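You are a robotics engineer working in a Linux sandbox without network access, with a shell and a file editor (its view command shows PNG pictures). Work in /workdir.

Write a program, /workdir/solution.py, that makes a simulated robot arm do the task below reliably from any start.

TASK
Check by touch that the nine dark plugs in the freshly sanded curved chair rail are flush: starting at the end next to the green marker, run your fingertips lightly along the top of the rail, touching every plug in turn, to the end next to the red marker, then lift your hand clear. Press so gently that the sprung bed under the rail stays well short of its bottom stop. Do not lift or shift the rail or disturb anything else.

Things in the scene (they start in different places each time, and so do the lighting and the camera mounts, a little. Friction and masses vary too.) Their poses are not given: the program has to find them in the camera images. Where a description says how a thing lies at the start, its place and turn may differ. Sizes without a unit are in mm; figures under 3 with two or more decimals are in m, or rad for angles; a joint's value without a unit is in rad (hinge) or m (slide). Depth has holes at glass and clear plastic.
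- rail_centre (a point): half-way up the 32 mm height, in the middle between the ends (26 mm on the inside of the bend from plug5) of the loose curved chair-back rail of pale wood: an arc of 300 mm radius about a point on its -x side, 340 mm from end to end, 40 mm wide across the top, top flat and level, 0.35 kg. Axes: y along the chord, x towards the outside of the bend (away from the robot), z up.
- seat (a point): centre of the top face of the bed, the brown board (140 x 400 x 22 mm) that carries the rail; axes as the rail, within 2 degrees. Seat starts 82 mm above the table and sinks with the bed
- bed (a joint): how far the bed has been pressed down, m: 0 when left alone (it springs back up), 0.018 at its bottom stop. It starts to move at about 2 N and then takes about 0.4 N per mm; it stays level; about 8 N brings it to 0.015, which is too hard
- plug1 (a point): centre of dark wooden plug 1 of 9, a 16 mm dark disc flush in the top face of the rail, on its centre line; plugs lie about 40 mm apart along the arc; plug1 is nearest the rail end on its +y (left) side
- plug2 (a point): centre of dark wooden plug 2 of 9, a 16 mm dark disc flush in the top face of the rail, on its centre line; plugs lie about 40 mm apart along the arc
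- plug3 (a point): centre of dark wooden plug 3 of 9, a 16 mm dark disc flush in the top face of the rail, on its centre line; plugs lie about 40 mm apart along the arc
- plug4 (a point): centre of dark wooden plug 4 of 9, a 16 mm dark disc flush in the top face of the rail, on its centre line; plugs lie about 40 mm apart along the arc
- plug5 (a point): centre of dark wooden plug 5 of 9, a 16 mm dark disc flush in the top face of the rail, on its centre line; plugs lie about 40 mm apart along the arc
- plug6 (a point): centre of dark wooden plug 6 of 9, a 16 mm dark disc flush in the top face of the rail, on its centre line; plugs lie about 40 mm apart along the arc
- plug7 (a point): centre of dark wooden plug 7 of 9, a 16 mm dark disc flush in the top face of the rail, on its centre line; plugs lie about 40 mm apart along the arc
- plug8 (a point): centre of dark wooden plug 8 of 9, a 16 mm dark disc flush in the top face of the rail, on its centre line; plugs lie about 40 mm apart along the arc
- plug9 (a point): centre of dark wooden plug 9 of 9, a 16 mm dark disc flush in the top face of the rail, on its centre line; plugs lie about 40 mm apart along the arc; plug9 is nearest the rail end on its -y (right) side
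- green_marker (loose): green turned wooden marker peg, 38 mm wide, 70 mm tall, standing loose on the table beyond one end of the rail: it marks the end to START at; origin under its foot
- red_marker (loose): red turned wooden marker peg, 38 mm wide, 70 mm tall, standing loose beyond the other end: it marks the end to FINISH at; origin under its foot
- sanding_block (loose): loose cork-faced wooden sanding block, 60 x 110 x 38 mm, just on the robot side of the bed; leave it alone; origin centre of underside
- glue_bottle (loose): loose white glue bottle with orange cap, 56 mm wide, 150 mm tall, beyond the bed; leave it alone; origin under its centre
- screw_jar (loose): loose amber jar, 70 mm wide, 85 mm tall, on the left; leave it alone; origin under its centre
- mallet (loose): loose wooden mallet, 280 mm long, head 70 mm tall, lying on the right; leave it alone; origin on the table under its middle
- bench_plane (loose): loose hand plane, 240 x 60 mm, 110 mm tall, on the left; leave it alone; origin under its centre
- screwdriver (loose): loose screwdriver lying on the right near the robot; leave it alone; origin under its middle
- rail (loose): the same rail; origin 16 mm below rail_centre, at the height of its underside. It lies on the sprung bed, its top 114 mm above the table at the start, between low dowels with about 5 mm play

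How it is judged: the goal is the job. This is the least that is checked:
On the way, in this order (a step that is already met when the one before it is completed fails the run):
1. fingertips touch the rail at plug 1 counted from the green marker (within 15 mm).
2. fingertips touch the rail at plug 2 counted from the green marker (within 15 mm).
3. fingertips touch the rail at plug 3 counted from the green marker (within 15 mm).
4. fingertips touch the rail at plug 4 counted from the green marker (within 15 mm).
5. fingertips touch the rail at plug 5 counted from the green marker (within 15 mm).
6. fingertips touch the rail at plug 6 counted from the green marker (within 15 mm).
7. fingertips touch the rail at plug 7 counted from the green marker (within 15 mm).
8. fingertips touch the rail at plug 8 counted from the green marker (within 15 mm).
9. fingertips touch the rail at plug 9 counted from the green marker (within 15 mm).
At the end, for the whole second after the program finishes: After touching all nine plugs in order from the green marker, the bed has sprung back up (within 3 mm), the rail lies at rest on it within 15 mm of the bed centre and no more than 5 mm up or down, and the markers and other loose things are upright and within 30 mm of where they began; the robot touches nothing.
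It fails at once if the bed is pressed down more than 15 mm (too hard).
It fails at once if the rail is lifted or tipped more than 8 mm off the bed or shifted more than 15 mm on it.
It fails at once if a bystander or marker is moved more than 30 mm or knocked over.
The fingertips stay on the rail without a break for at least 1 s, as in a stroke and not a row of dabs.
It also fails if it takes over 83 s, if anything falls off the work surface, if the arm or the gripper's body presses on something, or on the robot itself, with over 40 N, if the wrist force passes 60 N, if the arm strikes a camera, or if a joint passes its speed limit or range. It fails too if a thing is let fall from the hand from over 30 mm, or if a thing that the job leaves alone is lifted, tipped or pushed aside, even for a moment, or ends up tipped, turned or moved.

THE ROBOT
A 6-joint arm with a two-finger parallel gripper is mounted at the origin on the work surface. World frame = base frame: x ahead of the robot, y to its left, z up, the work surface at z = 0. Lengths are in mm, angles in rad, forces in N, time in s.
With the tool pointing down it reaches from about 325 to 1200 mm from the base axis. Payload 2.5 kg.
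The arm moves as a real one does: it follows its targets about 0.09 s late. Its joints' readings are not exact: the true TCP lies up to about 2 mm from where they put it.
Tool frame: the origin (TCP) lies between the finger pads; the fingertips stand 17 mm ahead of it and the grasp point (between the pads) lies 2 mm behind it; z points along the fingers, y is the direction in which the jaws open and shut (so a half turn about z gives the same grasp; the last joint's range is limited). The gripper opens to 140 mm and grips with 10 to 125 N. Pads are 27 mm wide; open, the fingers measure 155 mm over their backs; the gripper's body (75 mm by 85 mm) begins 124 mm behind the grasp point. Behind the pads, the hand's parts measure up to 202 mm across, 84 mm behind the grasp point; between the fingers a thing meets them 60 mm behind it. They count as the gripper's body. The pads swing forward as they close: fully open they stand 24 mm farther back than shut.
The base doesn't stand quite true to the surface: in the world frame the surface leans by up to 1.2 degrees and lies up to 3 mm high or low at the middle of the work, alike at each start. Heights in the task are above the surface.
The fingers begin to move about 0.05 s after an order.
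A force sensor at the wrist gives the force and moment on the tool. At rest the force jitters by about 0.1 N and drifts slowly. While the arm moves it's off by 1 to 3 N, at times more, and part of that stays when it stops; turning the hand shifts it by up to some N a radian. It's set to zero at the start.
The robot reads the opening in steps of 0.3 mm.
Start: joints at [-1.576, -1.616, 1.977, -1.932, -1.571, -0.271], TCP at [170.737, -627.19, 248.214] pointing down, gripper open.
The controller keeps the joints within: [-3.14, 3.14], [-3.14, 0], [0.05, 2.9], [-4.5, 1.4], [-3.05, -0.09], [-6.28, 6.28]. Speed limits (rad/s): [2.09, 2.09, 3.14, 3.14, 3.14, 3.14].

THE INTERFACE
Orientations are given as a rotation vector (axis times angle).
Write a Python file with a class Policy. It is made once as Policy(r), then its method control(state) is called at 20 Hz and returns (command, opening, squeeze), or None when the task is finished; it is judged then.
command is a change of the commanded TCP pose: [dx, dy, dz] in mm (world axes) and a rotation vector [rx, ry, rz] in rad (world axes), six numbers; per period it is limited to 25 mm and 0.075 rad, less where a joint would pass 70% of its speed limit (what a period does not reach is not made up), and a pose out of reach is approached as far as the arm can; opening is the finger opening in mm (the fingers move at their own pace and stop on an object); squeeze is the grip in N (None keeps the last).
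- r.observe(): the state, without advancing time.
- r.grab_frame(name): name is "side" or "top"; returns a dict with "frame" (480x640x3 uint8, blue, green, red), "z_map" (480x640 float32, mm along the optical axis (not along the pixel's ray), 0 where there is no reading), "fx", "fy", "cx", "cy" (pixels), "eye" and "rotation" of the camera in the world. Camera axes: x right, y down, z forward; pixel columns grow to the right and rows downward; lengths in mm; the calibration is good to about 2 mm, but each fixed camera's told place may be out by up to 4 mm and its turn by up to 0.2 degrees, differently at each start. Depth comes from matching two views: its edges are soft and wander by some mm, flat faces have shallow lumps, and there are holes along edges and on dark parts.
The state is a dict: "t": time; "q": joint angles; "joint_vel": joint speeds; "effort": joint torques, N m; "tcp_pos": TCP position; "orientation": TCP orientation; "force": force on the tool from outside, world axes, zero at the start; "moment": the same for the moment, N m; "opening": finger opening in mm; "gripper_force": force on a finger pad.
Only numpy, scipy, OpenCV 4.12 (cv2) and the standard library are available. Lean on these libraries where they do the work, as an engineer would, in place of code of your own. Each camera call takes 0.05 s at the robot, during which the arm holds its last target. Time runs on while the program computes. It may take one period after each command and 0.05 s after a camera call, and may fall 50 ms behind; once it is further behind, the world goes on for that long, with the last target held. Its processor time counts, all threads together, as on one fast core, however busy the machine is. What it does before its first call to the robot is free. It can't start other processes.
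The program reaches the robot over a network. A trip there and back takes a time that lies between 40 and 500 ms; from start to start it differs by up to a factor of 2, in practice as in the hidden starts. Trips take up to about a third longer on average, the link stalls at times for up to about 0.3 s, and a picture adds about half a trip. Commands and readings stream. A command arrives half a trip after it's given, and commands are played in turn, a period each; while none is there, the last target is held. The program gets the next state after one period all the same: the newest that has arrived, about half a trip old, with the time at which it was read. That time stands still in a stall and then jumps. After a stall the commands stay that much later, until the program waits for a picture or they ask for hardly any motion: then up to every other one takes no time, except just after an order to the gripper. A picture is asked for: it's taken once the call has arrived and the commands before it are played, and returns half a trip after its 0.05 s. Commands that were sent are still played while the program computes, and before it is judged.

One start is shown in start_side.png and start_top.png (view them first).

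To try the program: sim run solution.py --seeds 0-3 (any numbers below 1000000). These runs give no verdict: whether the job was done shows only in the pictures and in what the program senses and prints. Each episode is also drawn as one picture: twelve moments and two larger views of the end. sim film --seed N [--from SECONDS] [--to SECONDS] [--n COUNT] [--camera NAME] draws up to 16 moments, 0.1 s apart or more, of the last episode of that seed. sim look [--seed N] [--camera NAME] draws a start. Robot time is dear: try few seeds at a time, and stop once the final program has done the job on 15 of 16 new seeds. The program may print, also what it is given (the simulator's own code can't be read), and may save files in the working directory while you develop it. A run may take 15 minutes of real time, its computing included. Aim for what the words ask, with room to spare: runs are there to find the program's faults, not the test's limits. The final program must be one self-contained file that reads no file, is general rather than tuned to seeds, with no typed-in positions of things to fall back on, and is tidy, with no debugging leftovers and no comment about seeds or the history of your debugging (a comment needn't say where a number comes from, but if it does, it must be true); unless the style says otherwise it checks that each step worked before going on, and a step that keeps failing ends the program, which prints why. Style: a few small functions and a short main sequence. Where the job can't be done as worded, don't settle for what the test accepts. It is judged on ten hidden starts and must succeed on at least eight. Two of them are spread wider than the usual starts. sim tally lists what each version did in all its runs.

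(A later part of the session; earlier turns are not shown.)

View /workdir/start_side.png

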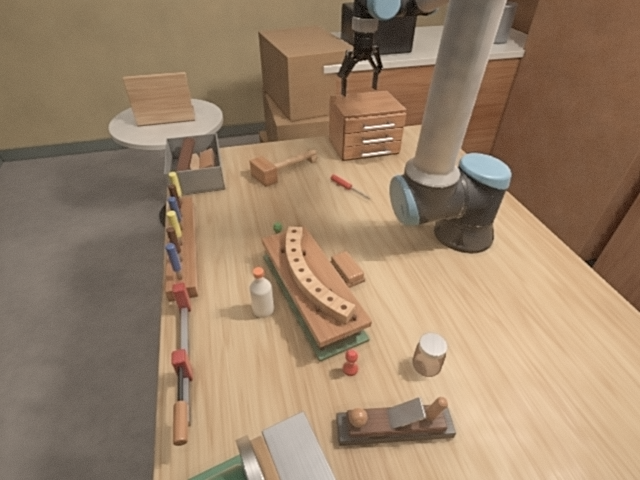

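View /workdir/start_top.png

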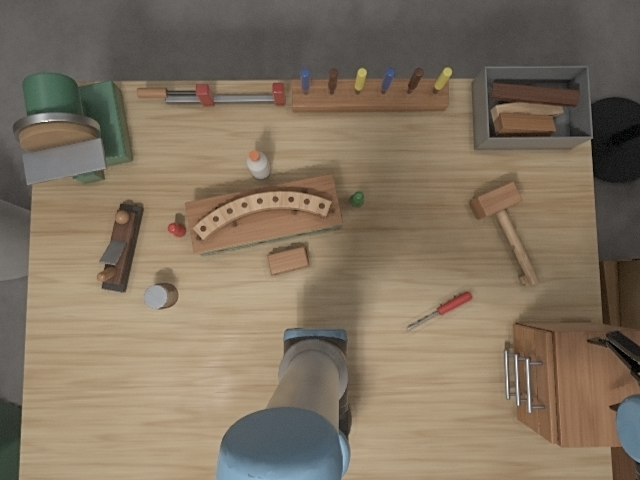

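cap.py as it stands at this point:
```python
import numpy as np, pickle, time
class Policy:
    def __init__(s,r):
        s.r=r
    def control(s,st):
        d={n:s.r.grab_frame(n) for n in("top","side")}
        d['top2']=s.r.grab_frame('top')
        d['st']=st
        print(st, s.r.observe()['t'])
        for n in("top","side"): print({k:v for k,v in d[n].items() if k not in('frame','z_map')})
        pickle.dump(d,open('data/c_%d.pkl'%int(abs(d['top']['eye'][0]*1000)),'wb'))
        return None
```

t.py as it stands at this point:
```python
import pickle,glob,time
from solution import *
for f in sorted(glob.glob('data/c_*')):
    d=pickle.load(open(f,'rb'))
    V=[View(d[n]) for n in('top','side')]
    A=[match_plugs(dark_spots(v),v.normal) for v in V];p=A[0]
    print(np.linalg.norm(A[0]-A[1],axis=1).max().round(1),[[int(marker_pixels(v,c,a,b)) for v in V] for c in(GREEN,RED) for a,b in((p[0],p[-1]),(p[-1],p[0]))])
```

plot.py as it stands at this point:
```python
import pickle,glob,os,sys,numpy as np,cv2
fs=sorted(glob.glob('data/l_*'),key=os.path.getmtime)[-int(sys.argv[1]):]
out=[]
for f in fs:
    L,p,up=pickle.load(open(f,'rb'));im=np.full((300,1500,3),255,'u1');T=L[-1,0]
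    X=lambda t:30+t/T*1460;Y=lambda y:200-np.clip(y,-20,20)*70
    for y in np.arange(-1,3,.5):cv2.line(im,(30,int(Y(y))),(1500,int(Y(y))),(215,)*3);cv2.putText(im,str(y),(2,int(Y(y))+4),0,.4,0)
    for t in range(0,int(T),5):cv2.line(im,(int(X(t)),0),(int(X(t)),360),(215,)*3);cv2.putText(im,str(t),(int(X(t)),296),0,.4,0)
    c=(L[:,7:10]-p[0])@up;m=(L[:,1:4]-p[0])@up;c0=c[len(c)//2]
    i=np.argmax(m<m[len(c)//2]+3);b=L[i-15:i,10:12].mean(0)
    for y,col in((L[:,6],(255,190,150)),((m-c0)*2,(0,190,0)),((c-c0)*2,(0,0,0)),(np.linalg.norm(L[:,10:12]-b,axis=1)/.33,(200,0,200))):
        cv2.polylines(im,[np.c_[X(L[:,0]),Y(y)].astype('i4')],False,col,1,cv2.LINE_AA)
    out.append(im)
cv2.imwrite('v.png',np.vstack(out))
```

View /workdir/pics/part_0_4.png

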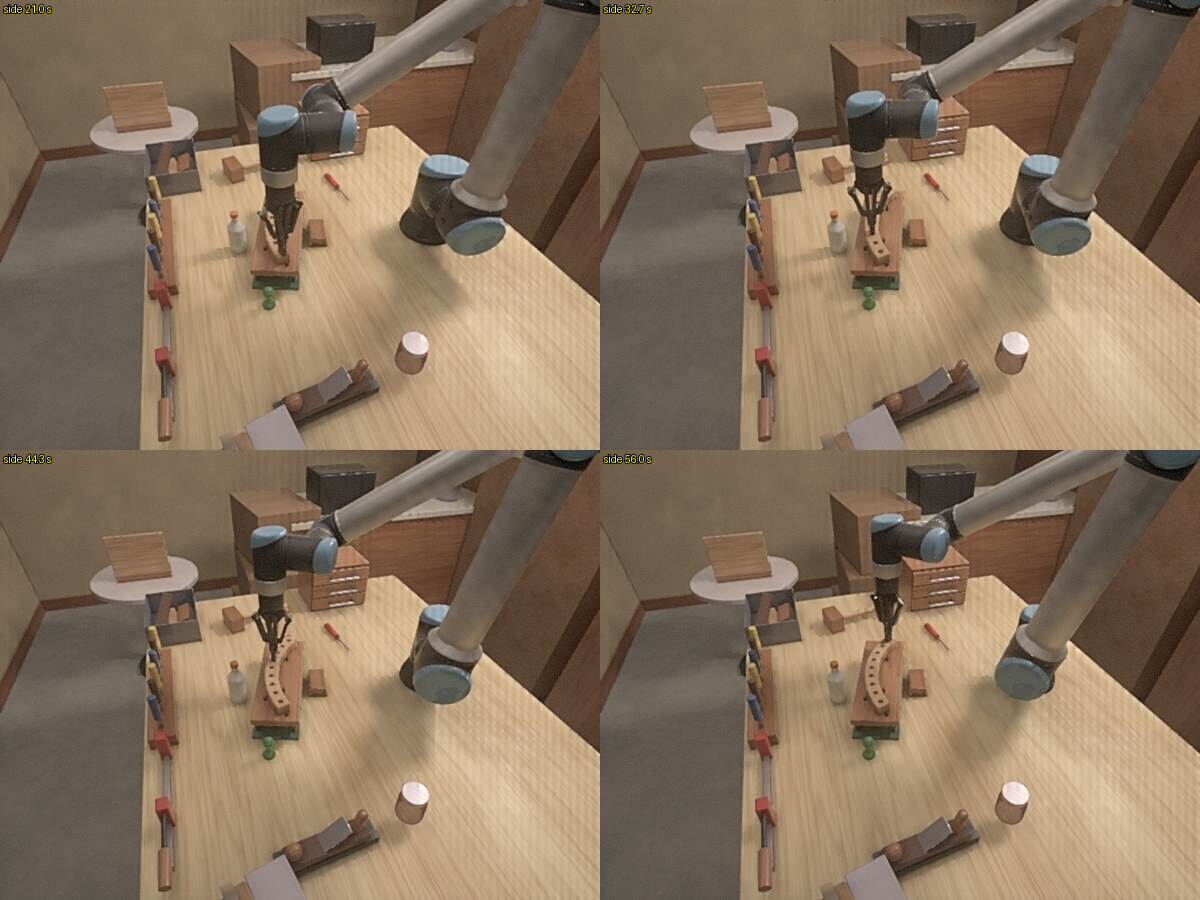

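```bash
cd /workdir; sed -i 's/rough - 1.3/rough - 1.8/' solution.py; cat solution.py; sim run solution.py --seeds 100-103; sim run solution.py --seeds 104-107
```

```text
"""Stroke the nine plugs of the chair rail with shut fingertips, from green to red.

The cameras give the line of plugs and the lean of the table; touch gives the rail's height.
The pads grip the rail better than the bed does, so a stroke firm enough to sink the bed
would pull the rail along.  The hand therefore moves slowly and steers its height to hold
the drag on the fingertips, read from the wrist moment, below what would move the rail.
Units: mm, rad, N, s.
"""
import cv2
import numpy as np
from scipy import ndimage
from scipy.interpolate import CubicSpline
from scipy.optimize import least_squares
from scipy.spatial.distance import cdist
from scipy.spatial.transform import Rotation, Slerp

PERIOD = 0.05
FINGERTIP = 17.0        # fingertips ahead of the TCP
SENSOR_LEVER = 0.33     # wrist sensor to fingertips, in m as moments are in N m
SQUEEZE = 20.0

RAIL_TOP = 114.0        # above the table
RAIL_RADIUS = 300.0
PLUG_COUNT = 9
PLUG_PITCH = 40.0
GREEN = (65, 22, 80)    # OpenCV hue, hue tolerance, least saturation
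RED = (178, 6, 130)

CLEAR = 150.0           # fingertips above the rail while travelling
HOVER = 17.0            # fingertips above the rail when they start to feel for it
OVERRUN = 12.0          # the stroke begins and ends this far beyond the end plugs
TOUCH_STEP = 1.0        # a sudden rise in force of this size means contact
FORCE_LIMIT = 4.5       # the bed is about a third of the way down at this force
DRAG = 0.85             # drag to hold during the stroke
DRAG_BAND = 0.35        # the stroke slows to a creep while the drag is further off than this
LIFT_GAIN = 0.07        # mm/s of lift per N of excess drag
SLOPE_GAIN = 0.002      # change of the estimated slope per second and N of excess drag
CREEP_SPEED = 1.0
STROKE_SPEED = 10.0
STROKE_DEADLINE = 74.0  # leaves time to lift clear and look again


class StepFailed(Exception):
    """A step did not work; the message says why."""


# ---------------------------------------------------------------- seeing

class View:
    """One camera frame in world coordinates, with the table plane fitted to it."""

    def __init__(self, shot):
        self.image, self.eye = shot["frame"], np.asarray(shot["eye"])
        depth = np.where(shot["z_map"] > 0, shot["z_map"], np.nan)
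        v, u = np.indices(depth.shape)
        rays = np.dstack([(u - shot["cx"]) / shot["fx"], (v - shot["cy"]) / shot["fy"],
                          np.ones(depth.shape)])
        self.rays = rays @ Rotation.from_rotvec(shot["rotation"]).as_matrix().T
        self.points = self.eye + self.rays * depth[..., None]
        self.normal, self.level = fit_table(self.points[::5, ::5].reshape(-1, 3))
        self.height = self.points @ self.normal - self.level

    def on_rail_top(self, ray):
        """Where a ray meets the plane of the rail's top face."""
        drop = self.level + RAIL_TOP - self.eye @ self.normal
        return self.eye + ray * drop / (ray @ self.normal)


def fit_table(points):
    """The table plane as (normal, level), with normal . p = level."""
    p = points[(np.abs(points[:, 2]) < 30) & (np.hypot(*points[:, :2].T) < 1000)]
    if len(p) < 500:
        raise StepFailed("the table is not in view")
    a, b, c = least_squares(lambda k: p[:, :2] @ k[:2] + k[2] - p[:, 2], np.zeros(3),
                            loss="cauchy", f_scale=3.0, x_scale=[1e-3, 1e-3, 1]).x
    scale = np.linalg.norm([a, b, 1])
    return np.array([-a, -b, 1]) / scale, c / scale


def dark_spots(view):
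    """Centres of the small dark spots that lie at the height of the rail's top."""
    grey = cv2.cvtColor(view.image, cv2.COLOR_BGR2GRAY).astype(np.float32)
    disc = cv2.getStructuringElement(cv2.MORPH_ELLIPSE, (11, 11))
    darkness = 1 - grey / np.maximum(cv2.morphologyEx(grey, cv2.MORPH_CLOSE, disc), 1)
    labels, _ = ndimage.label(darkness > 0.3)
    spots = []
    for label, box in enumerate(ndimage.find_objects(labels), 1):
        blob = labels[box] == label
        if blob.sum() < 6 or max(blob.shape) > 12:
            continue
        heights = view.height[box][np.isfinite(view.height[box])]
        if heights.size and abs(np.median(heights) - RAIL_TOP) < 14:
            ray = np.average(view.rays[box][blob], axis=0, weights=darkness[box][blob])
            spots.append(view.on_rail_top(ray))
    return np.reshape(spots, (-1, 3))


def match_plugs(spots, normal):
    """The evenly spaced arc of plugs that fits the spots best, or None if none fits."""
    span = 2 * RAIL_RADIUS * np.sin((PLUG_COUNT - 1) * PLUG_PITCH / (2 * RAIL_RADIUS))
    gaps = cdist(spots, spots)
    best, best_miss = None, 3.0
    for i, j in np.argwhere(np.abs(gaps - span) < 15):
        along = (spots[j] - spots[i]) / gaps[i, j]
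        half = np.arcsin(gaps[i, j] / (2 * RAIL_RADIUS))
        angles = np.linspace(-half, half, PLUG_COUNT)[:, None]
        arc = (spots[i] + spots[j]) / 2 + RAIL_RADIUS * (
            np.sin(angles) * along + (np.cos(angles) - np.cos(half)) * np.cross(along, normal))
        offsets = spots[cdist(arc, spots).argmin(axis=1)] - arc
        miss = np.minimum(np.linalg.norm(offsets, axis=1), 8).mean()
        if miss < best_miss:
            best, best_miss = arc + np.median(offsets, axis=0), miss
    return best


def marker_pixels(view, colour, end, other_end):
    """How many pixels of this colour stand at a marker's height just beyond a rail end."""
    hue, tolerance, saturation = colour
    h, s, v = cv2.split(cv2.cvtColor(view.image, cv2.COLOR_BGR2HSV))
    hue_error = np.abs((h.astype(int) - hue + 90) % 180 - 90)
    coloured = (hue_error <= tolerance) & (s > saturation) & (v > 25)
    offsets = view.points[coloured & (view.height > 25) & (view.height < 85)][:, :2] - end[:2]
    outward = (end - other_end)[:2] / np.linalg.norm((end - other_end)[:2])
    return np.count_nonzero((offsets @ outward > 55) & (np.linalg.norm(offsets, axis=1) < 170))


def green_to_red(views, plugs):
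    """The plugs ordered from the green marker to the red one, or None if that is unclear."""
    def support(p):
        return min(sum(marker_pixels(view, GREEN, p[0], p[-1]) for view in views),
                   sum(marker_pixels(view, RED, p[-1], p[0]) for view in views))
    forward, backward = support(plugs), support(plugs[::-1])
    if max(forward, backward) < 2 * min(forward, backward) + 10:
        return None
    return plugs if forward > backward else plugs[::-1]


def survey(robot, tries=4):
    """The plugs in stroke order and the table's normal, averaged over the cameras."""
    for attempt in range(tries):
        views = [View(robot.grab_frame(name)) for name in ("top", "side")]
        arcs = [match_plugs(dark_spots(view), view.normal) for view in views]
        arcs = [arc for arc in arcs if arc is not None]
        if len(arcs) < (2 if attempt < tries // 2 else 1):
            problem = "the row of plugs was not found"
        elif np.linalg.norm(arcs[0] - arcs[-1], axis=1).max() > 22:
            problem = "the cameras disagree about the plugs"
        elif (plugs := green_to_red(views, np.mean(arcs, axis=0))) is None:
            problem = "the green and red markers were not found at the rail's ends"
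        else:
            up = views[0].normal + views[1].normal
            return plugs, up / np.linalg.norm(up)
    raise StepFailed(problem)


# ---------------------------------------------------------------- moving

class Arm:
    """Keeps the commanded pose.  Its motions are generators of one command per period."""

    def __init__(self, state):
        self.state = state
        self.pos = np.array(state["tcp_pos"])
        self.rot = Rotation.from_rotvec(state["orientation"])

    def step(self, pos, rot):
        command = np.r_[pos - self.pos, (rot * self.rot.inv()).as_rotvec()]
        self.pos, self.rot = pos, rot
        return command

    def move(self, pos, rot, speed):
        """Move smoothly, swinging round the base rather than cutting past it."""
        start, goal = (np.array([np.hypot(p[0], p[1]), np.arctan2(p[1], p[0]), p[2]])
                       for p in (self.pos, pos))
        turn = Slerp([0, 1], Rotation.concatenate([self.rot, rot]))
        duration = max(np.linalg.norm(pos - self.pos) / speed,
                       (rot * self.rot.inv()).magnitude() / 0.5, 0.5)
        for share in eased(duration):
            radius, bearing, z = start + share * (goal - start)
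            yield self.step(np.array([radius * np.cos(bearing), radius * np.sin(bearing), z]),
                            turn(share))

    def settle(self):
        """Wait until the arm reports that it stands at the commanded pose."""
        for _ in range(round(4 / PERIOD)):
            yield np.zeros(6)
            if (np.linalg.norm(self.state["tcp_pos"] - self.pos) < 1.0
                    and np.abs(self.state["joint_vel"]).max() < 0.01):
                return
        raise StepFailed("the arm did not reach its target")

    def rest_wrench(self):
        """Stand still and return the mean force and moment."""
        yield from self.settle()
        readings = []
        for _ in range(12):
            yield np.zeros(6)
            readings.append([self.state["force"], self.state["moment"]])
        return np.mean(readings[4:], axis=0)


def eased(duration):
    """Shares of a motion from 0 to 1, one per period, with a soft start and stop."""
    t = np.linspace(0, 1, int(np.ceil(duration / PERIOD)) + 1)[1:]
    return t * t * (3 - 2 * t)


class Track:
    """TCP poses that put the fingertips over the rail's centre line, by distance along it."""

    def __init__(self, plugs, up, hand):
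        gaps = np.linalg.norm(np.diff(plugs, axis=0), axis=1)
        stations = np.cumsum(np.r_[OVERRUN, gaps])
        self.length = stations[-1] + OVERRUN
        self.plugs, self.up, self.line = plugs, up, CubicSpline(stations, plugs)
        # The pads' width lies along the rail, whichever way round is the shorter turn.
        self.sense = np.copysign(1, hand.apply([1, 0, 0]) @ (plugs[-1] - plugs[0]))

    def pose(self, distance, lift):
        across = np.cross(-self.up, self.sense * self.line(distance, 1))
        across /= np.linalg.norm(across)
        axes = np.column_stack([np.cross(across, -self.up), across, -self.up])
        return self.line(distance) + (FINGERTIP + lift) * self.up, Rotation.from_matrix(axes)

    def lift_of(self, tcp):
        """Height of the fingertips above the rail as the cameras saw it."""
        return (tcp - self.line(0)) @ self.up - FINGERTIP

    def plugs_under(self, tcp):
        """For each plug, whether the middle of the fingertips is over it."""
        return np.linalg.norm(np.cross(self.plugs - tcp, self.up), axis=1) < 5


# ---------------------------------------------------------------- the job

def approach(arm, track, park):
    """Rise, cross above everything on the table and come down over the green end."""
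    yield from arm.move(*park, 120)
    yield from arm.move(*track.pose(0, CLEAR), 200)
    yield from arm.settle()
    if arm.state["opening"] > 5:
        raise StepFailed("the fingers did not shut")
    yield from arm.move(*track.pose(0, HOVER), 80)


def feel(arm, track, high, low, speed, free_force):
    """Sink until the force jumps; return the last lift read before the jump, or None."""
    yield from arm.move(*track.pose(0, high), 20)
    yield from arm.settle()
    forces, reached = [], high
    for lift in np.arange(high, low, -speed * PERIOD):
        yield arm.step(*track.pose(0, lift))
        forces.append((arm.state["force"] - free_force) @ track.up)
        if forces[-1] > FORCE_LIMIT:
            break
        if forces[-1] - np.median(forces[-30:]) > TOUCH_STEP:
            return reached
        reached = track.lift_of(arm.state["tcp_pos"])
    return None


def touch_down(arm, track, free_force, tries=3):
    """Find the rail's top quickly, confirm it slowly and return the lift of a light touch."""
    for _ in range(tries):
        rough = yield from feel(arm, track, HOVER, -10, 3.0, free_force)
        if rough is not None:
            fine = yield from feel(arm, track, rough + 0.4, rough - 1.8, 0.3, free_force)
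            if fine is not None:
                return fine
    raise StepFailed("the rail was not felt where the cameras saw it")


def stroke(arm, track, lift, free_force, free_moment):
    """Slide to the red end, steering the height to hold the drag; check each plug was felt."""
    yield from arm.move(*track.pose(0.5, lift), CREEP_SPEED)
    distance, speed, slope, off_time = 0.5, CREEP_SPEED, 0.0, 0.0
    felt = np.zeros(PLUG_COUNT, bool)
    while distance < track.length:
        state = arm.state
        excess = np.linalg.norm((state["moment"] - free_moment)[:2]) / SENSOR_LEVER - DRAG
        steady = abs(excess) < DRAG_BAND
        off_time = 0.0 if steady else off_time + PERIOD
        if (state["force"] - free_force) @ track.up > FORCE_LIMIT or excess > FORCE_LIMIT:
            raise StepFailed("the fingertips met too much force")
        if off_time > 6:
            raise StepFailed("a light touch could not be held")
        if state["t"] > STROKE_DEADLINE:
            raise StepFailed("time ran out during the stroke")
        if excess > -DRAG / 2:
            felt |= track.plugs_under(state["tcp_pos"])

        speed = np.clip(speed + (1.5 if steady else -10) * PERIOD, CREEP_SPEED, STROKE_SPEED)
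        slope += SLOPE_GAIN * excess * PERIOD * speed / STROKE_SPEED
        lift += (LIFT_GAIN * excess + slope * speed) * PERIOD
        distance += speed * PERIOD
        yield arm.step(*track.pose(distance, lift))
    if not felt.all():
        raise StepFailed(f"no contact was felt at plugs {np.flatnonzero(~felt) + 1} from green")


def job(robot, arm):
    """The whole task, as a generator of commands."""
    plugs, up = survey(robot)
    track = Track(plugs, up, arm.rot)
    park = arm.pos + [0, 0, 80], arm.rot
    yield from approach(arm, track, park)
    free_force, free_moment = yield from arm.rest_wrench()
    lift = yield from touch_down(arm, track, free_force)
    yield from stroke(arm, track, lift, free_force, free_moment)
    yield from arm.move(arm.pos + CLEAR * up, arm.rot, 80)
    yield from arm.move(*park, 250)
    yield from arm.settle()
    shift = np.linalg.norm((survey(robot)[0] - plugs)[:, :2], axis=1).max()
    if shift > 2:
        raise StepFailed(f"all plugs were touched, but the rail moved by {shift:.1f} mm")
    print(f"All plugs touched; the rail lies within {shift:.1f} mm of where it began.")


def guarded_job(robot, arm):
    """The job; if a step fails, say why and take the hand up and away."""
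    try:
        yield from job(robot, arm)
    except StepFailed as reason:
        print(f"Stopped: {reason}.")
        yield from arm.move(arm.pos + [0, 0, 50], arm.rot, 80)


class Policy:
    def __init__(self, r):
        self.arm = Arm(r.observe())
        self.commands = guarded_job(r, self.arm)

    def control(self, state):
        self.arm.state = state
        command = next(self.commands, None)
        return None if command is None else (command, 0.0, SQUEEZE)
seed 100: ran (62.56 s)
  peaks (forces smoothed over 0.04 s; joint_speed as a share of its limit): {'wrist_N': 2.86, 'joint_speed': 0.37}
  printed:
    All plugs touched; the rail lies within 0.3 mm of where it began.
seed 101: ran (64.16 s)
  peaks (forces smoothed over 0.04 s; joint_speed as a share of its limit): {'wrist_N': 3.44, 'joint_speed': 0.32}
  printed:
    All plugs touched; the rail lies within 0.4 mm of where it began.
seed 102: ran (6.27 s, 0.05 s of it while the program computed)
  peaks (forces smoothed over 0.04 s; joint_speed as a share of its limit): {'wrist_N': 1.1, 'joint_speed': 0.07}
  printed:
    Stopped: the green and red markers were not found at the rail's ends.
seed 103: ran (64.58 s, 0.05 s of it while the program computed)
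  peaks (forces smoothed over 0.04 s; joint_speed as a share of its limit): {'wrist_N': 2.2, 'joint_speed': 0.28}
  printed:
    All plugs touched; the rail lies within 0.4 mm of where it began.
seed 100 drawn, picture: /workdir/pics/film_23_100.png
seed 101 drawn, picture: /workdir/pics/film_23_101.png
seed 102 drawn, picture: /workdir/pics/film_23_102.png
seed 103 drawn, picture: /workdir/pics/film_23_103.png
4 run
seed 104: ran (65.03 s)
  peaks (forces smoothed over 0.04 s; joint_speed as a share of its limit): {'wrist_N': 2.78, 'joint_speed': 0.34}
  printed:
    All plugs touched; the rail lies within 0.1 mm of where it began.
seed 105: ran (64.21 s)
  peaks (forces smoothed over 0.04 s; joint_speed as a share of its limit): {'wrist_N': 3.32, 'joint_speed': 0.36}
  printed:
    All plugs touched; the rail lies within 0.4 mm of where it began.
seed 106: ran (66.05 s)
  peaks (forces smoothed over 0.04 s; joint_speed as a share of its limit): {'wrist_N': 4.05, 'joint_speed': 0.3}
  printed:
    All plugs touched; the rail lies within 0.2 mm of where it began.
seed 107: ran (63.88 s)
  peaks (forces smoothed over 0.04 s; joint_speed as a share of its limit): {'wrist_N': 4.29, 'joint_speed': 0.4}
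  printed:
    All plugs touched; the rail lies within 0.5 mm of where it began.
seed 104 drawn, picture: /workdir/pics/film_27_104.png
seed 105 drawn, picture: /workdir/pics/film_27_105.png
seed 106 drawn, picture: /workdir/pics/film_27_106.png
seed 107 drawn, picture: /workdir/pics/film_27_107.png
4 run
```

```bash
cd /workdir; sim run cap.py --seeds 102 >/dev/null; python3 t.py; cat > t2.py <<'E'
import pickle,glob,os
from solution import *
rows=[]
for f in sorted(glob.glob('data/c_*'),key=os.path.getmtime):
    d=pickle.load(open(f,'rb'))
V=[View(d[n]) for n in('top','side')]
for v in V:
    h=cv2.applyColorMap(np.clip((np.nan_to_num(v.height)+20)*1.5,0,255).astype('u1'),cv2.COLORMAP_TURBO);h[np.isnan(v.height)]=0
    rows.append(cv2.resize(np.hstack([v.image[100:400,130:500],h[100:400,130:500]]),None,fx=2,fy=2))
cv2.imwrite('v.png',np.vstack(rows))
E
python3 t2.py
```

View /workdir/v.png

```text
10.5 [[0, 0], [62, 85], [61, 27], [0, 0]]
6.4 [[0, 0], [97, 27], [45, 0], [0, 0]]
7.3 [[0, 0], [44, 8], [8, 0], [0, 0]]
6.3 [[81, 0], [0, 0], [0, 0], [93, 114]]
3.7 [[80, 0], [0, 0], [0, 0], [38, 70]]
5.9 [[94, 0], [0, 0], [0, 0], [68, 115]]
3.8 [[81, 10], [0, 0], [0, 0], [72, 112]]
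```

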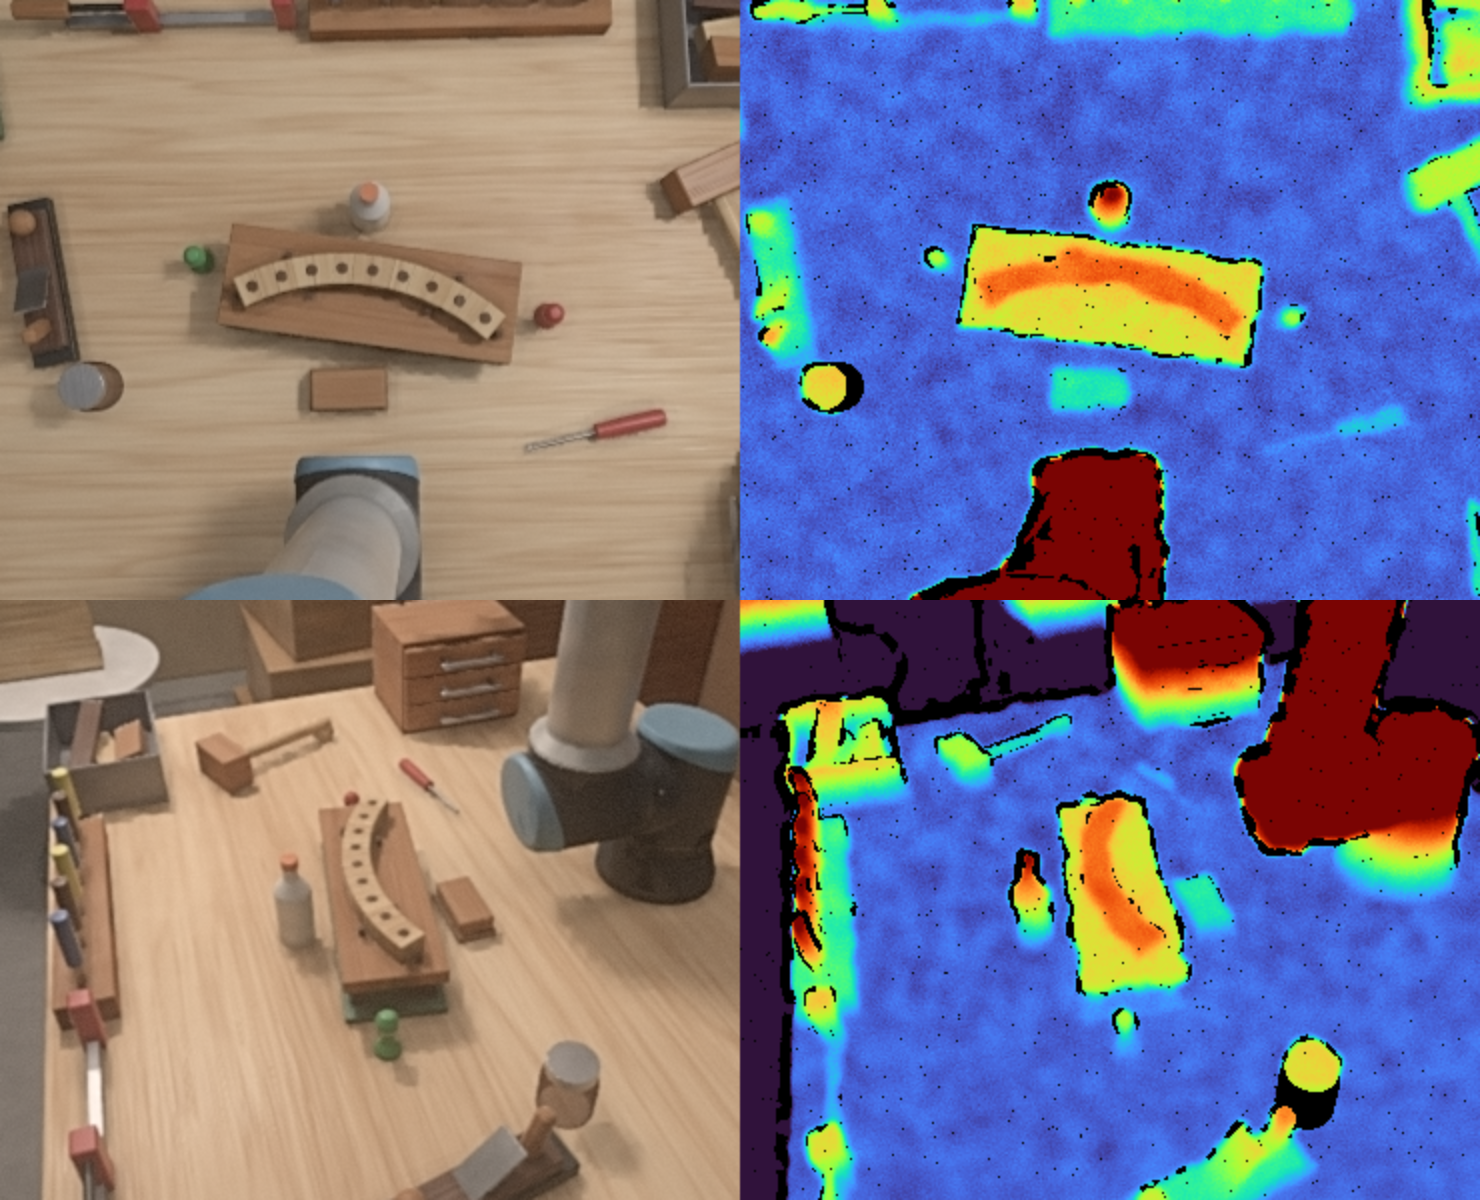

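```bash
cd /workdir; python3 - <<'E'
s=open('solution.py').read()
s=s.replace("GREEN = (65, 22, 80)","GREEN = (62, 27, 45)").replace("RED = (178, 6, 130)","RED = (176, 8, 75)")
s=s.replace('''        return min(sum(marker_pixels(view, GREEN, p[0], p[-1]) for view in views),
                   sum(marker_pixels(view, RED, p[-1], p[0]) for view in views))
''','''        return sum(marker_pixels(view, GREEN, p[0], p[-1]) + marker_pixels(view, RED, p[-1], p[0])
                   for view in views)
''').replace("min(forward, backward) + 10","min(forward, backward) + 20")
s=s.replace("def dark_spots(view):","def dark_spots(view, contrast):").replace("darkness > 0.3","darkness > contrast")
s=s.replace('''def match_plugs(spots, normal):
    """The evenly spaced arc of plugs that fits the spots best, or None if none fits."""
''','''def find_plugs(view):
    """The evenly spaced arc of plugs that fits the dark spots best, or None if none fits."""
    spots = np.vstack([dark_spots(view, contrast) for contrast in (0.2, 0.32)])
''').replace('''        half = np.arcsin''','''        outward = np.cross(along, view.normal)
        half = np.arcsin''').replace("np.cross(along, normal))","outward)").replace("match_plugs(dark_spots(view), view.normal)","find_plugs(view)")
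open('solution.py','w').write(s)
E
cat > t.py <<'E'
import pickle,glob,time
from solution import *
def des(i,k): g=i.mean(2,keepdims=True);return g+(i-g)*k
AUG={'none':lambda i:i,'desat':lambda i:des(i,.65),'sat':lambda i:des(i,1.3),'dim':lambda i:i*.5,'bright':lambda i:i*1.35,'haze':lambda i:i*.7+50,'warm':lambda i:i*[.85,.95,1.1],'cool':lambda i:i*[1.12,1,.9],'mag':lambda i:i*[1.04,.92,1.04],'grn':lambda i:i*[.95,1.08,.95],'blur':lambda i:cv2.GaussianBlur(i,(0,0),1)}
for f in sorted(glob.glob('data/c_*')):
    d=pickle.load(open(f,'rb'));o=[];ref=None
    for k,a in AUG.items():
        t=time.time()
        V=[View({**d[n],'frame':np.clip(a(d[n]['frame'].astype(float)),0,255).astype('u1')}) for n in('top','side')]
        A=[x for x in map(find_plugs,V) if x is not None];p=green_to_red(V,np.mean(A,0)) if A else None
        if ref is None: ref=p
        if p is None:o.append(k+' FAIL');continue
        su=lambda p:sum(marker_pixels(v,GREEN,p[0],p[-1])+marker_pixels(v,RED,p[-1],p[0]) for v in V)
        o.append(f'{k} {len(A)} {np.abs(p-ref).max():.1f} {su(p)}/{su(p[::-1])}')
    print(' | '.join(o),round(time.time()-t,2))
E
python3 t.py
```

```text
none 2 0.0 292/0 | desat 2 0.1 288/0 | sat 2 0.0 292/0 | dim 2 0.1 289/0 | bright 2 0.1 289/0 | haze 2 0.3 291/0 | warm 2 0.0 225/0 | cool 2 0.0 319/0 | mag 2 0.0 309/0 | grn 2 0.0 269/0 | blur 2 0.1 284/0 0.07
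none 2 0.0 274/0 | desat 2 0.2 252/0 | sat 2 0.0 268/0 | dim 2 0.2 268/0 | bright 2 0.0 272/0 | haze 2 0.2 238/0 | warm 2 0.0 159/0 | cool 2 0.2 317/0 | mag 2 0.0 208/0 | grn 2 0.2 268/0 | blur 2 0.1 268/0 0.07
none 2 0.0 184/0 | desat 2 0.3 146/0 | sat 2 0.1 183/0 | dim 2 0.1 188/0 | bright 2 0.1 187/0 | haze 2 0.1 140/0 | warm 2 0.0 67/0 | cool 2 0.1 239/0 | mag 2 0.1 191/0 | grn 2 0.1 195/0 | blur 1 3.2 179/0 0.07
none 2 0.0 304/0 | desat 2 0.1 301/0 | sat 2 0.1 304/0 | dim 2 0.0 304/0 | bright 2 0.4 298/0 | haze 2 0.6 297/0 | warm 2 0.2 263/0 | cool 2 0.0 357/0 | mag 2 0.1 416/0 | grn 2 0.1 127/0 | blur 2 0.3 297/0 0.07
none 2 0.0 239/3 | desat 2 0.0 240/0 | sat 2 0.1 241/3 | dim 2 0.0 233/3 | bright 2 0.2 239/3 | haze 2 0.5 212/0 | warm 2 0.0 191/0 | cool 2 0.0 297/0 | mag 2 0.0 336/0 | grn 2 0.0 131/10 | blur 2 0.5 231/2 0.07
none 2 0.0 288/2 | desat 2 0.0 286/0 | sat 2 0.1 291/2 | dim 2 0.4 289/2 | bright 2 0.3 288/2 | haze 2 0.2 282/0 | warm 2 0.1 247/0 | cool 2 0.2 350/0 | mag 2 0.1 385/0 | grn 2 0.0 157/2 | blur 2 0.4 279/1 0.07
none 2 0.0 326/2 | desat 2 0.1 323/0 | sat 2 0.0 329/2 | dim 2 0.0 321/2 | bright 2 0.4 329/1 | haze 2 0.5 326/0 | warm 2 0.0 262/0 | cool 2 0.0 381/2 | mag 2 0.0 389/0 | grn 2 0.0 154/4 | blur 2 0.2 313/1 0.07
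```

```bash
cd /workdir; for r in 200-203 204-207; do sim run solution.py --seeds $r | grep -v -e drawn -e printed: | tee o.txt; grep -q -i stopped o.txt && break; done; ls -t pics | head -8
```

```text
seed 200: ran (62.98 s, 0.07 s of it while the program computed)
  peaks (forces smoothed over 0.04 s; joint_speed as a share of its limit): {'wrist_N': 3.02, 'joint_speed': 0.34}
    All plugs touched; the rail lies within 0.2 mm of where it began.
seed 201: ran (65.49 s, 0.07 s of it while the program computed)
  peaks (forces smoothed over 0.04 s; joint_speed as a share of its limit): {'wrist_N': 2.62, 'joint_speed': 0.35}
    All plugs touched; the rail lies within 0.2 mm of where it began.
seed 202: ran (65.29 s, 0.06 s of it while the program computed)
  peaks (forces smoothed over 0.04 s; joint_speed as a share of its limit): {'wrist_N': 3.18, 'joint_speed': 0.32}
    Stopped: all plugs were touched, but the rail moved by 3.7 mm.
seed 203: ran (64.29 s, 0.06 s of it while the program computed)
  peaks (forces smoothed over 0.04 s; joint_speed as a share of its limit): {'wrist_N': 4.3, 'joint_speed': 0.39}
    All plugs touched; the rail lies within 0.2 mm of where it began.
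4 run
film_32_203.png
film_32_202.png
film_32_201.png
film_32_200.png
film_27_107.png
film_27_106.png
film_27_105.png
film_27_104.png
```

```bash
cd /workdir; cat >> logtail.txt <<'E'
_f=find_plugs
def find_plugs(v):
    a=_f(v);print(None if a is None else a[[0,4,8],:2].round(1).tolist());return a
E
cat solution.py logtail.txt > dev.py && sim run dev.py --seeds 202 && python3 plot.py 1
```

View /workdir/v.png

```text
seed 202: ran (66.09 s)
  peaks (forces smoothed over 0.04 s; joint_speed as a share of its limit): {'wrist_N': 3.18, 'joint_speed': 0.32}
  printed:
    [[561.0, -133.9], [578.6, 24.1], [512.9, 168.9]]
    [[562.1, -131.7], [580.5, 27.4], [514.3, 173.3]]
    [[560.5, -130.9], [577.1, 27.3], [510.4, 171.7]]
    [[561.5, -128.0], [578.9, 30.8], [512.3, 176.1]]
    Stopped: all plugs were touched, but the rail moved by 3.6 mm.
seed 202 drawn, picture: /workdir/pics/film_33_202.png
1 run
```

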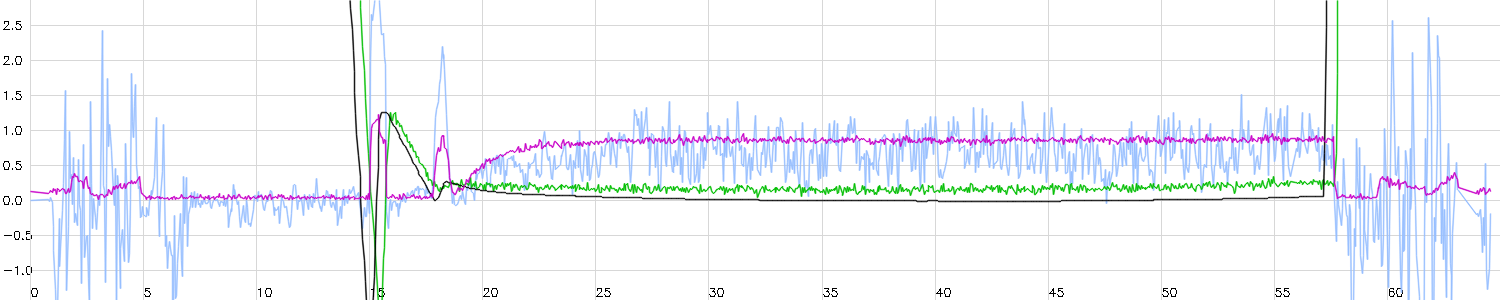

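```bash
cd /workdir; sed -i 's/^DRAG = 0.85 /DRAG = 0.68 /; s/^DRAG_BAND = 0.35/DRAG_BAND = 0.25/' solution.py; grep -n ^DRAG solution.py; cat solution.py logtail.txt > dev.py && sim run dev.py --seeds 202 && sim run dev.py --seeds 3 && python3 plot.py 2
```

View /workdir/v.png

```text
34:DRAG = 0.68             # drag to hold during the stroke
35:DRAG_BAND = 0.25        # the stroke slows to a creep while the drag is further off than this
seed 202: ran (65.6 s)
  peaks (forces smoothed over 0.04 s; joint_speed as a share of its limit): {'wrist_N': 3.18, 'joint_speed': 0.32}
  printed:
    [[561.0, -133.9], [578.6, 24.1], [512.9, 168.9]]
    [[562.1, -131.7], [580.5, 27.4], [514.3, 173.3]]
    [[561.1, -133.9], [578.4, 24.1], [512.7, 168.7]]
    [[562.2, -130.7], [580.4, 27.8], [514.7, 173.1]]
    All plugs touched; the rail lies within 0.5 mm of where it began.
seed 202 drawn, picture: /workdir/pics/film_34_202.png
1 run
seed 3: ran (69.32 s)
  peaks (forces smoothed over 0.04 s; joint_speed as a share of its limit): {'wrist_N': 3.13, 'joint_speed': 0.34}
  printed:
    [[424.2, -117.3], [457.6, 39.2], [405.8, 190.6]]
    [[422.0, -116.0], [455.9, 40.6], [404.3, 192.2]]
    [[424.1, -117.3], [457.6, 39.2], [406.0, 190.7]]
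    [[422.2, -116.9], [456.2, 40.4], [403.9, 192.7]]
    All plugs touched; the rail lies within 0.4 mm of where it began.
seed 3 drawn, picture: /workdir/pics/film_35_3.png
1 run
```

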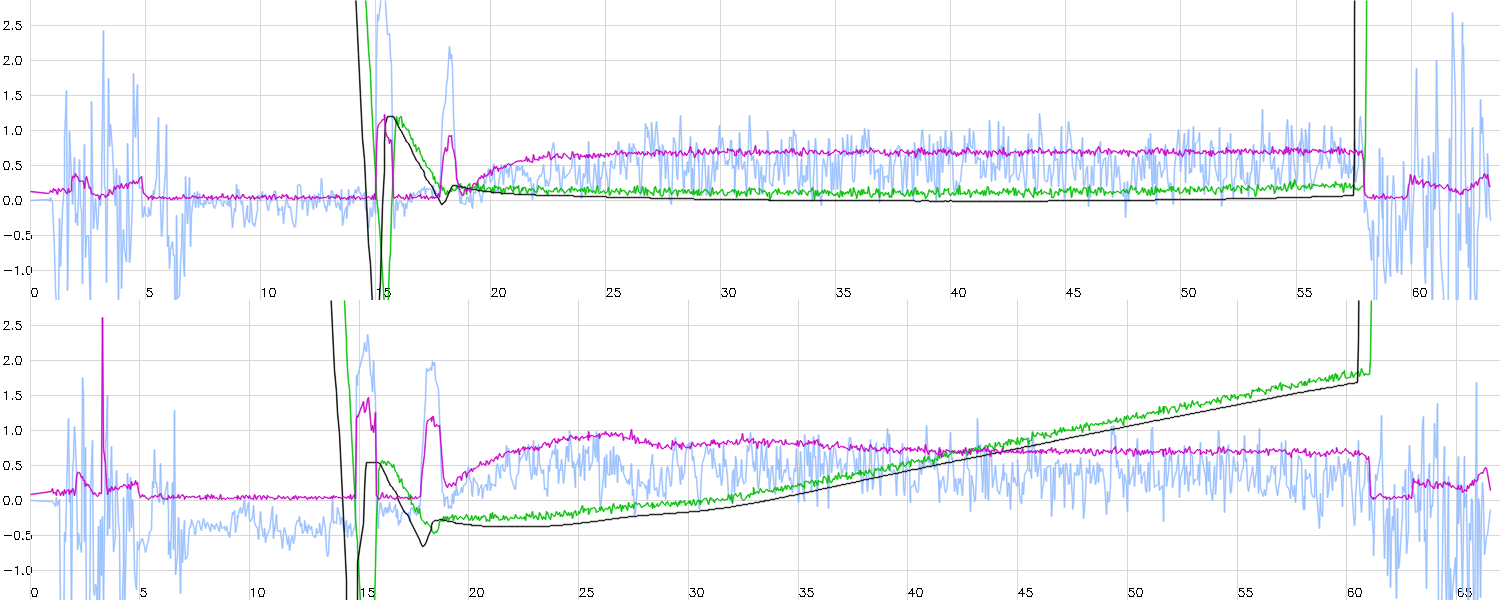

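```bash
cd /workdir; for r in 300-303 304-307 308-311 312-315; do sim run solution.py --seeds $r | grep -v -e drawn -e printed: | tee o.txt; grep -q -i stopped o.txt && break; done; ls -t pics | head -16
```

```text
seed 300: ran (66.57 s, 0.05 s of it while the program computed)
  peaks (forces smoothed over 0.04 s; joint_speed as a share of its limit): {'wrist_N': 3.33, 'joint_speed': 0.36}
    All plugs touched; the rail lies within 0.5 mm of where it began.
seed 301: ran (64.26 s, 0.07 s of it while the program computed)
  peaks (forces smoothed over 0.04 s; joint_speed as a share of its limit): {'wrist_N': 3.12, 'joint_speed': 0.31}
    All plugs touched; the rail lies within 0.3 mm of where it began.
seed 302: ran (62.49 s, 0.07 s of it while the program computed)
  peaks (forces smoothed over 0.04 s; joint_speed as a share of its limit): {'wrist_N': 2.33, 'joint_speed': 0.35}
    All plugs touched; the rail lies within 0.2 mm of where it began.
seed 303: ran (65.24 s, 0.05 s of it while the program computed)
  peaks (forces smoothed over 0.04 s; joint_speed as a share of its limit): {'wrist_N': 3.35, 'joint_speed': 0.4}
    All plugs touched; the rail lies within 0.2 mm of where it began.
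4 run
seed 304: ran (65.12 s, 0.06 s of it while the program computed)
  peaks (forces smoothed over 0.04 s; joint_speed as a share of its limit): {'wrist_N': 3.02, 'joint_speed': 0.31}
    All plugs touched; the rail lies within 0.3 mm of where it began.
seed 305: ran (67.38 s)
  peaks (forces smoothed over 0.04 s; joint_speed as a share of its limit): {'wrist_N': 4.29, 'joint_speed': 0.38}
    All plugs touched; the rail lies within 0.3 mm of where it began.
seed 306: ran (63.47 s, 0.07 s of it while the program computed)
  peaks (forces smoothed over 0.04 s; joint_speed as a share of its limit): {'wrist_N': 3.04, 'joint_speed': 0.29}
    All plugs touched; the rail lies within 0.5 mm of where it began.
seed 307: ran (66.04 s, 0.07 s of it while the program computed)
  peaks (forces smoothed over 0.04 s; joint_speed as a share of its limit): {'wrist_N': 2.78, 'joint_speed': 0.29}
    All plugs touched; the rail lies within 0.2 mm of where it began.
4 run
seed 308: ran (65.48 s, 0.06 s of it while the program computed)
  peaks (forces smoothed over 0.04 s; joint_speed as a share of its limit): {'wrist_N': 3.22, 'joint_speed': 0.31}
    All plugs touched; the rail lies within 0.2 mm of where it began.
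seed 309: ran (63.66 s, 0.05 s of it while the program computed)
  peaks (forces smoothed over 0.04 s; joint_speed as a share of its limit): {'wrist_N': 2.93, 'joint_speed': 0.32}
    All plugs touched; the rail lies within 0.4 mm of where it began.
seed 310: ran (66.7 s, 0.06 s of it while the program computed)
  peaks (forces smoothed over 0.04 s; joint_speed as a share of its limit): {'wrist_N': 4.24, 'joint_speed': 0.31}
    All plugs touched; the rail lies within 0.2 mm of where it began.
seed 311: ran (64.31 s, 0.05 s of it while the program computed)
  peaks (forces smoothed over 0.04 s; joint_speed as a share of its limit): {'wrist_N': 2.83, 'joint_speed': 0.33}
    All plugs touched; the rail lies within 0.4 mm of where it began.
4 run
seed 312: ran (66.64 s, 0.05 s of it while the program computed)
  peaks (forces smoothed over 0.04 s; joint_speed as a share of its limit): {'wrist_N': 2.5, 'joint_speed': 0.4}
    All plugs touched; the rail lies within 0.3 mm of where it began.
seed 313: ran (62.34 s, 0.06 s of it while the program computed)
  peaks (forces smoothed over 0.04 s; joint_speed as a share of its limit): {'wrist_N': 2.8, 'joint_speed': 0.31}
    All plugs touched; the rail lies within 0.3 mm of where it began.
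seed 314: ran (63.34 s, 0.08 s of it while the program computed)
  peaks (forces smoothed over 0.04 s; joint_speed as a share of its limit): {'wrist_N': 2.41, 'joint_speed': 0.3}
    All plugs touched; the rail lies within 0.1 mm of where it began.
seed 315: ran (66.91 s, 0.07 s of it while the program computed)
  peaks (forces smoothed over 0.04 s; joint_speed as a share of its limit): {'wrist_N': 2.77, 'joint_speed': 0.33}
    All plugs touched; the rail lies within 0.1 mm of where it began.
4 run
film_51_315.png
film_51_314.png
film_51_313.png
film_51_312.png
film_47_311.png
film_47_310.png
film_47_309.png
film_47_308.png
film_43_307.png
film_43_306.png
film_43_305.png
film_43_304.png
film_39_303.png
film_39_302.png
film_39_301.png
film_39_300.png
```

```bash
cd /workdir; python3 -c "
import cv2,glob,numpy as np
R=[]
for s in range(300,316):
  i=cv2.imread(glob.glob('pics/film_*_%d.png'%s)[0]);t=lambda k:i[k//4*225:k//4*225+225,k%4*300:k%4*300+300][25:,30:250]
  R.append(np.hstack([t(0),t(3),t(9),t(11)]))
cv2.imwrite('v.png',np.vstack([np.hstack(R[k:k+2]) for k in range(0,16,2)]))"; sim tally | tail -20
```

View /workdir/v.png

```text
version 1, cap.py: 7 runs, on seeds 0-5,102; peak wrist force 0 N, highest fall 0 mm
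version 2, dev.py: 2 runs, on seeds 0-1; peak wrist force 5 N, highest fall 0 mm
version 3, dev.py: 3 runs, on seeds 0-2; peak wrist force 5 N, highest fall 0 mm
version 4, dev.py: 1 runs, on seeds 1; peak wrist force 3 N, highest fall 0 mm
version 5, dev.py: 3 runs, on seeds 1-3; peak wrist force 3 N, highest fall 0 mm
version 6, dev.py: 4 runs, on seeds 3-6; peak wrist force 4 N, highest fall 0 mm
version 7, solution.py: 8 runs, on seeds 100-107; peak wrist force 4 N, highest fall 0 mm
version 8, solution.py: 4 runs, on seeds 200-203; peak wrist force 4 N, highest fall 0 mm
version 9, dev.py: 1 runs, on seeds 202; peak wrist force 3 N, highest fall 0 mm
version 10, dev.py: 2 runs, on seeds 3,202; peak wrist force 3 N, highest fall 0 mm
version 11, solution.py as it stands: 16 runs, on seeds 300-315; peak wrist force 4 N, highest fall 0 mm
```

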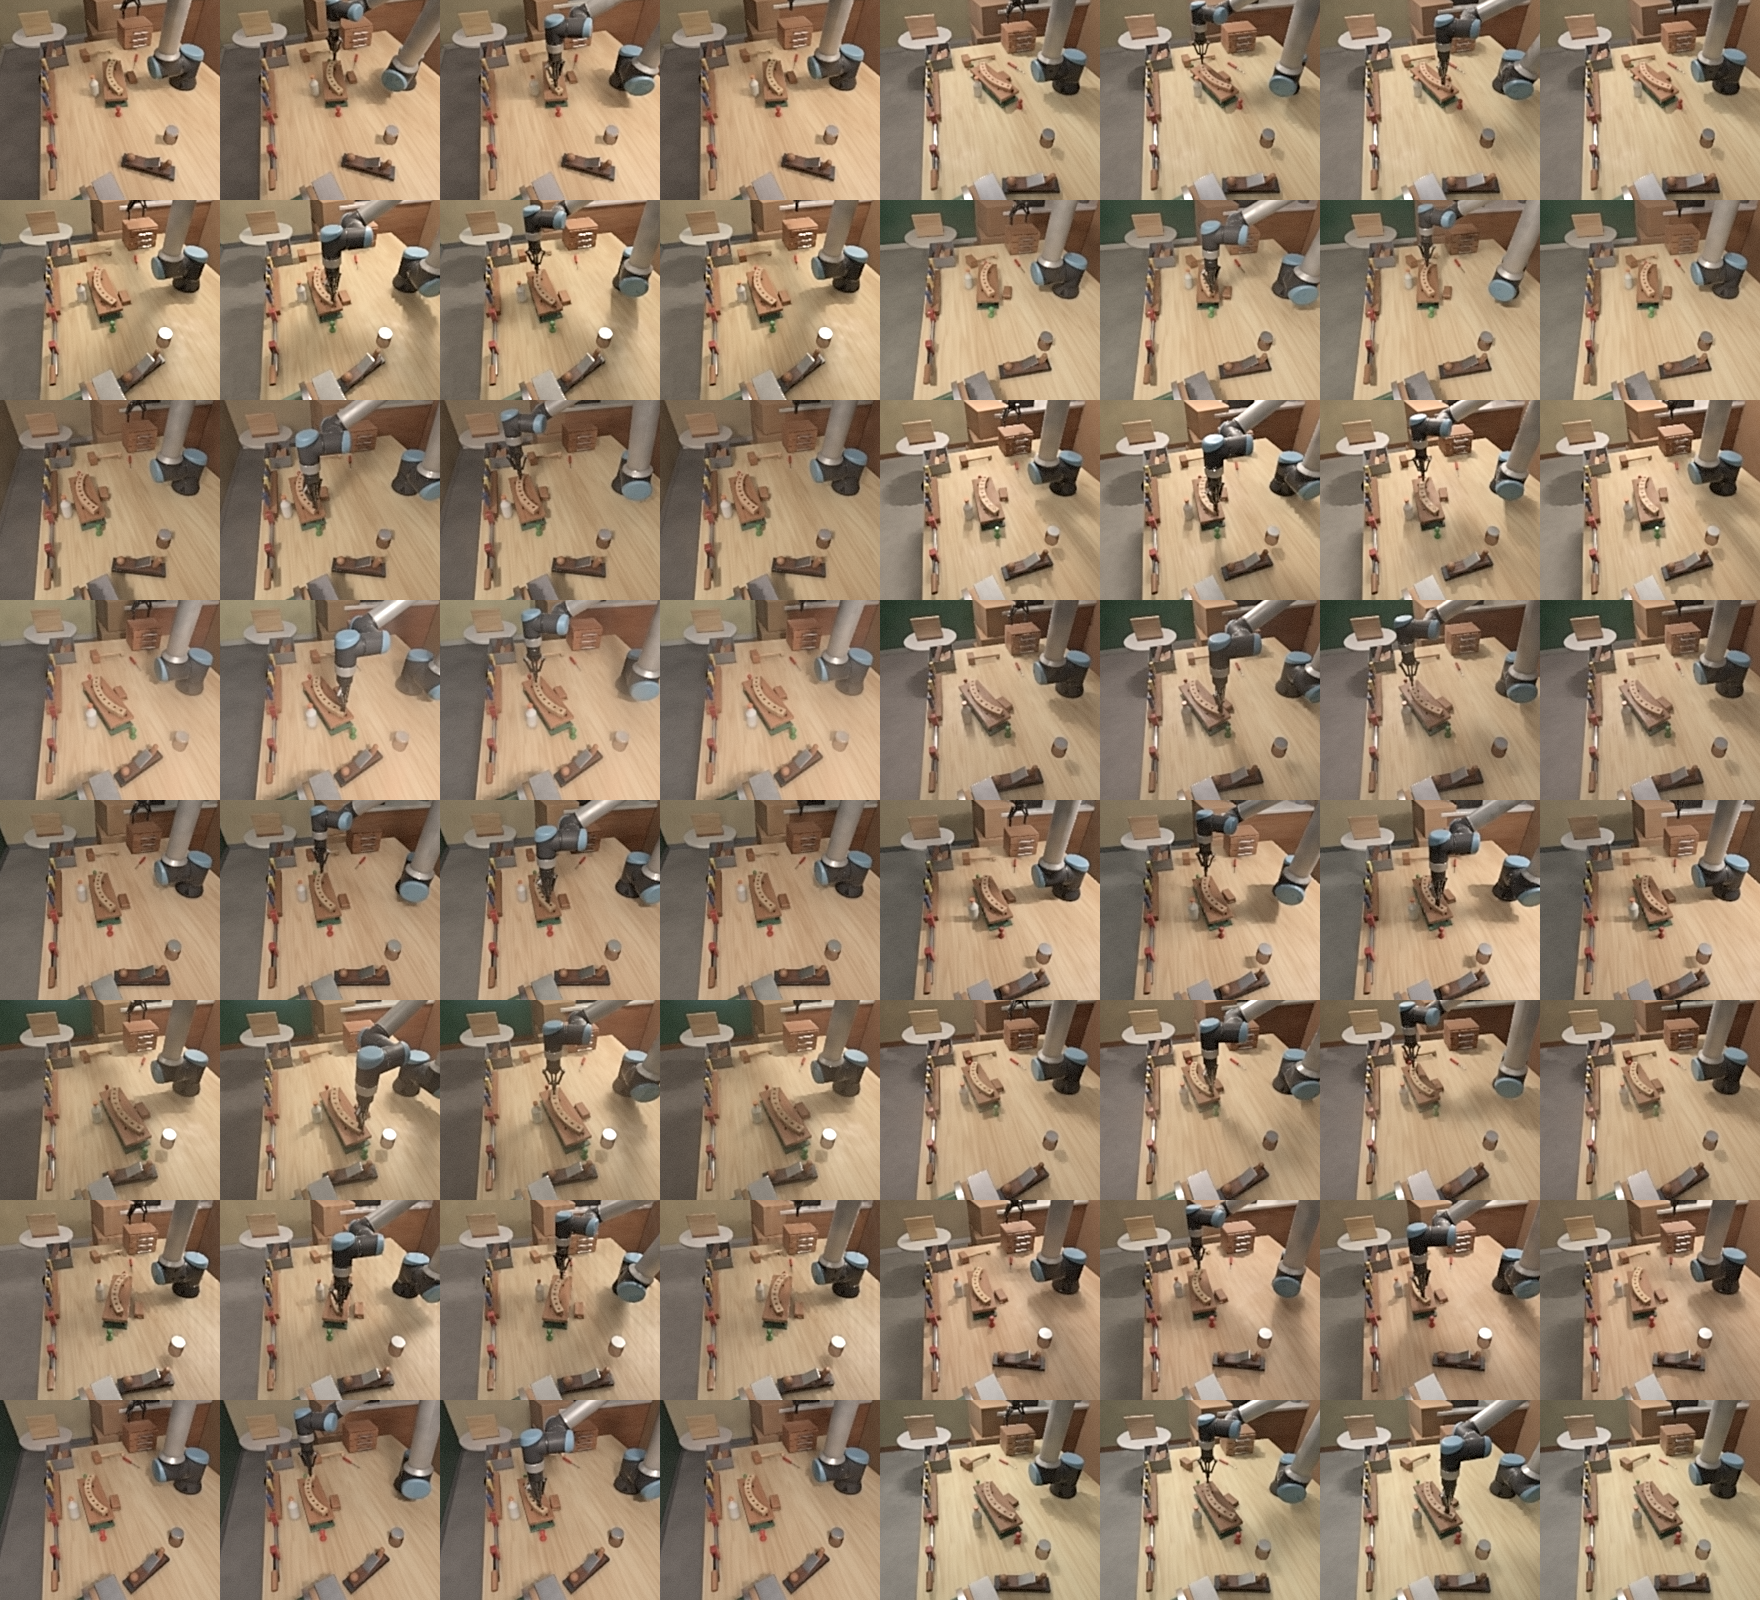

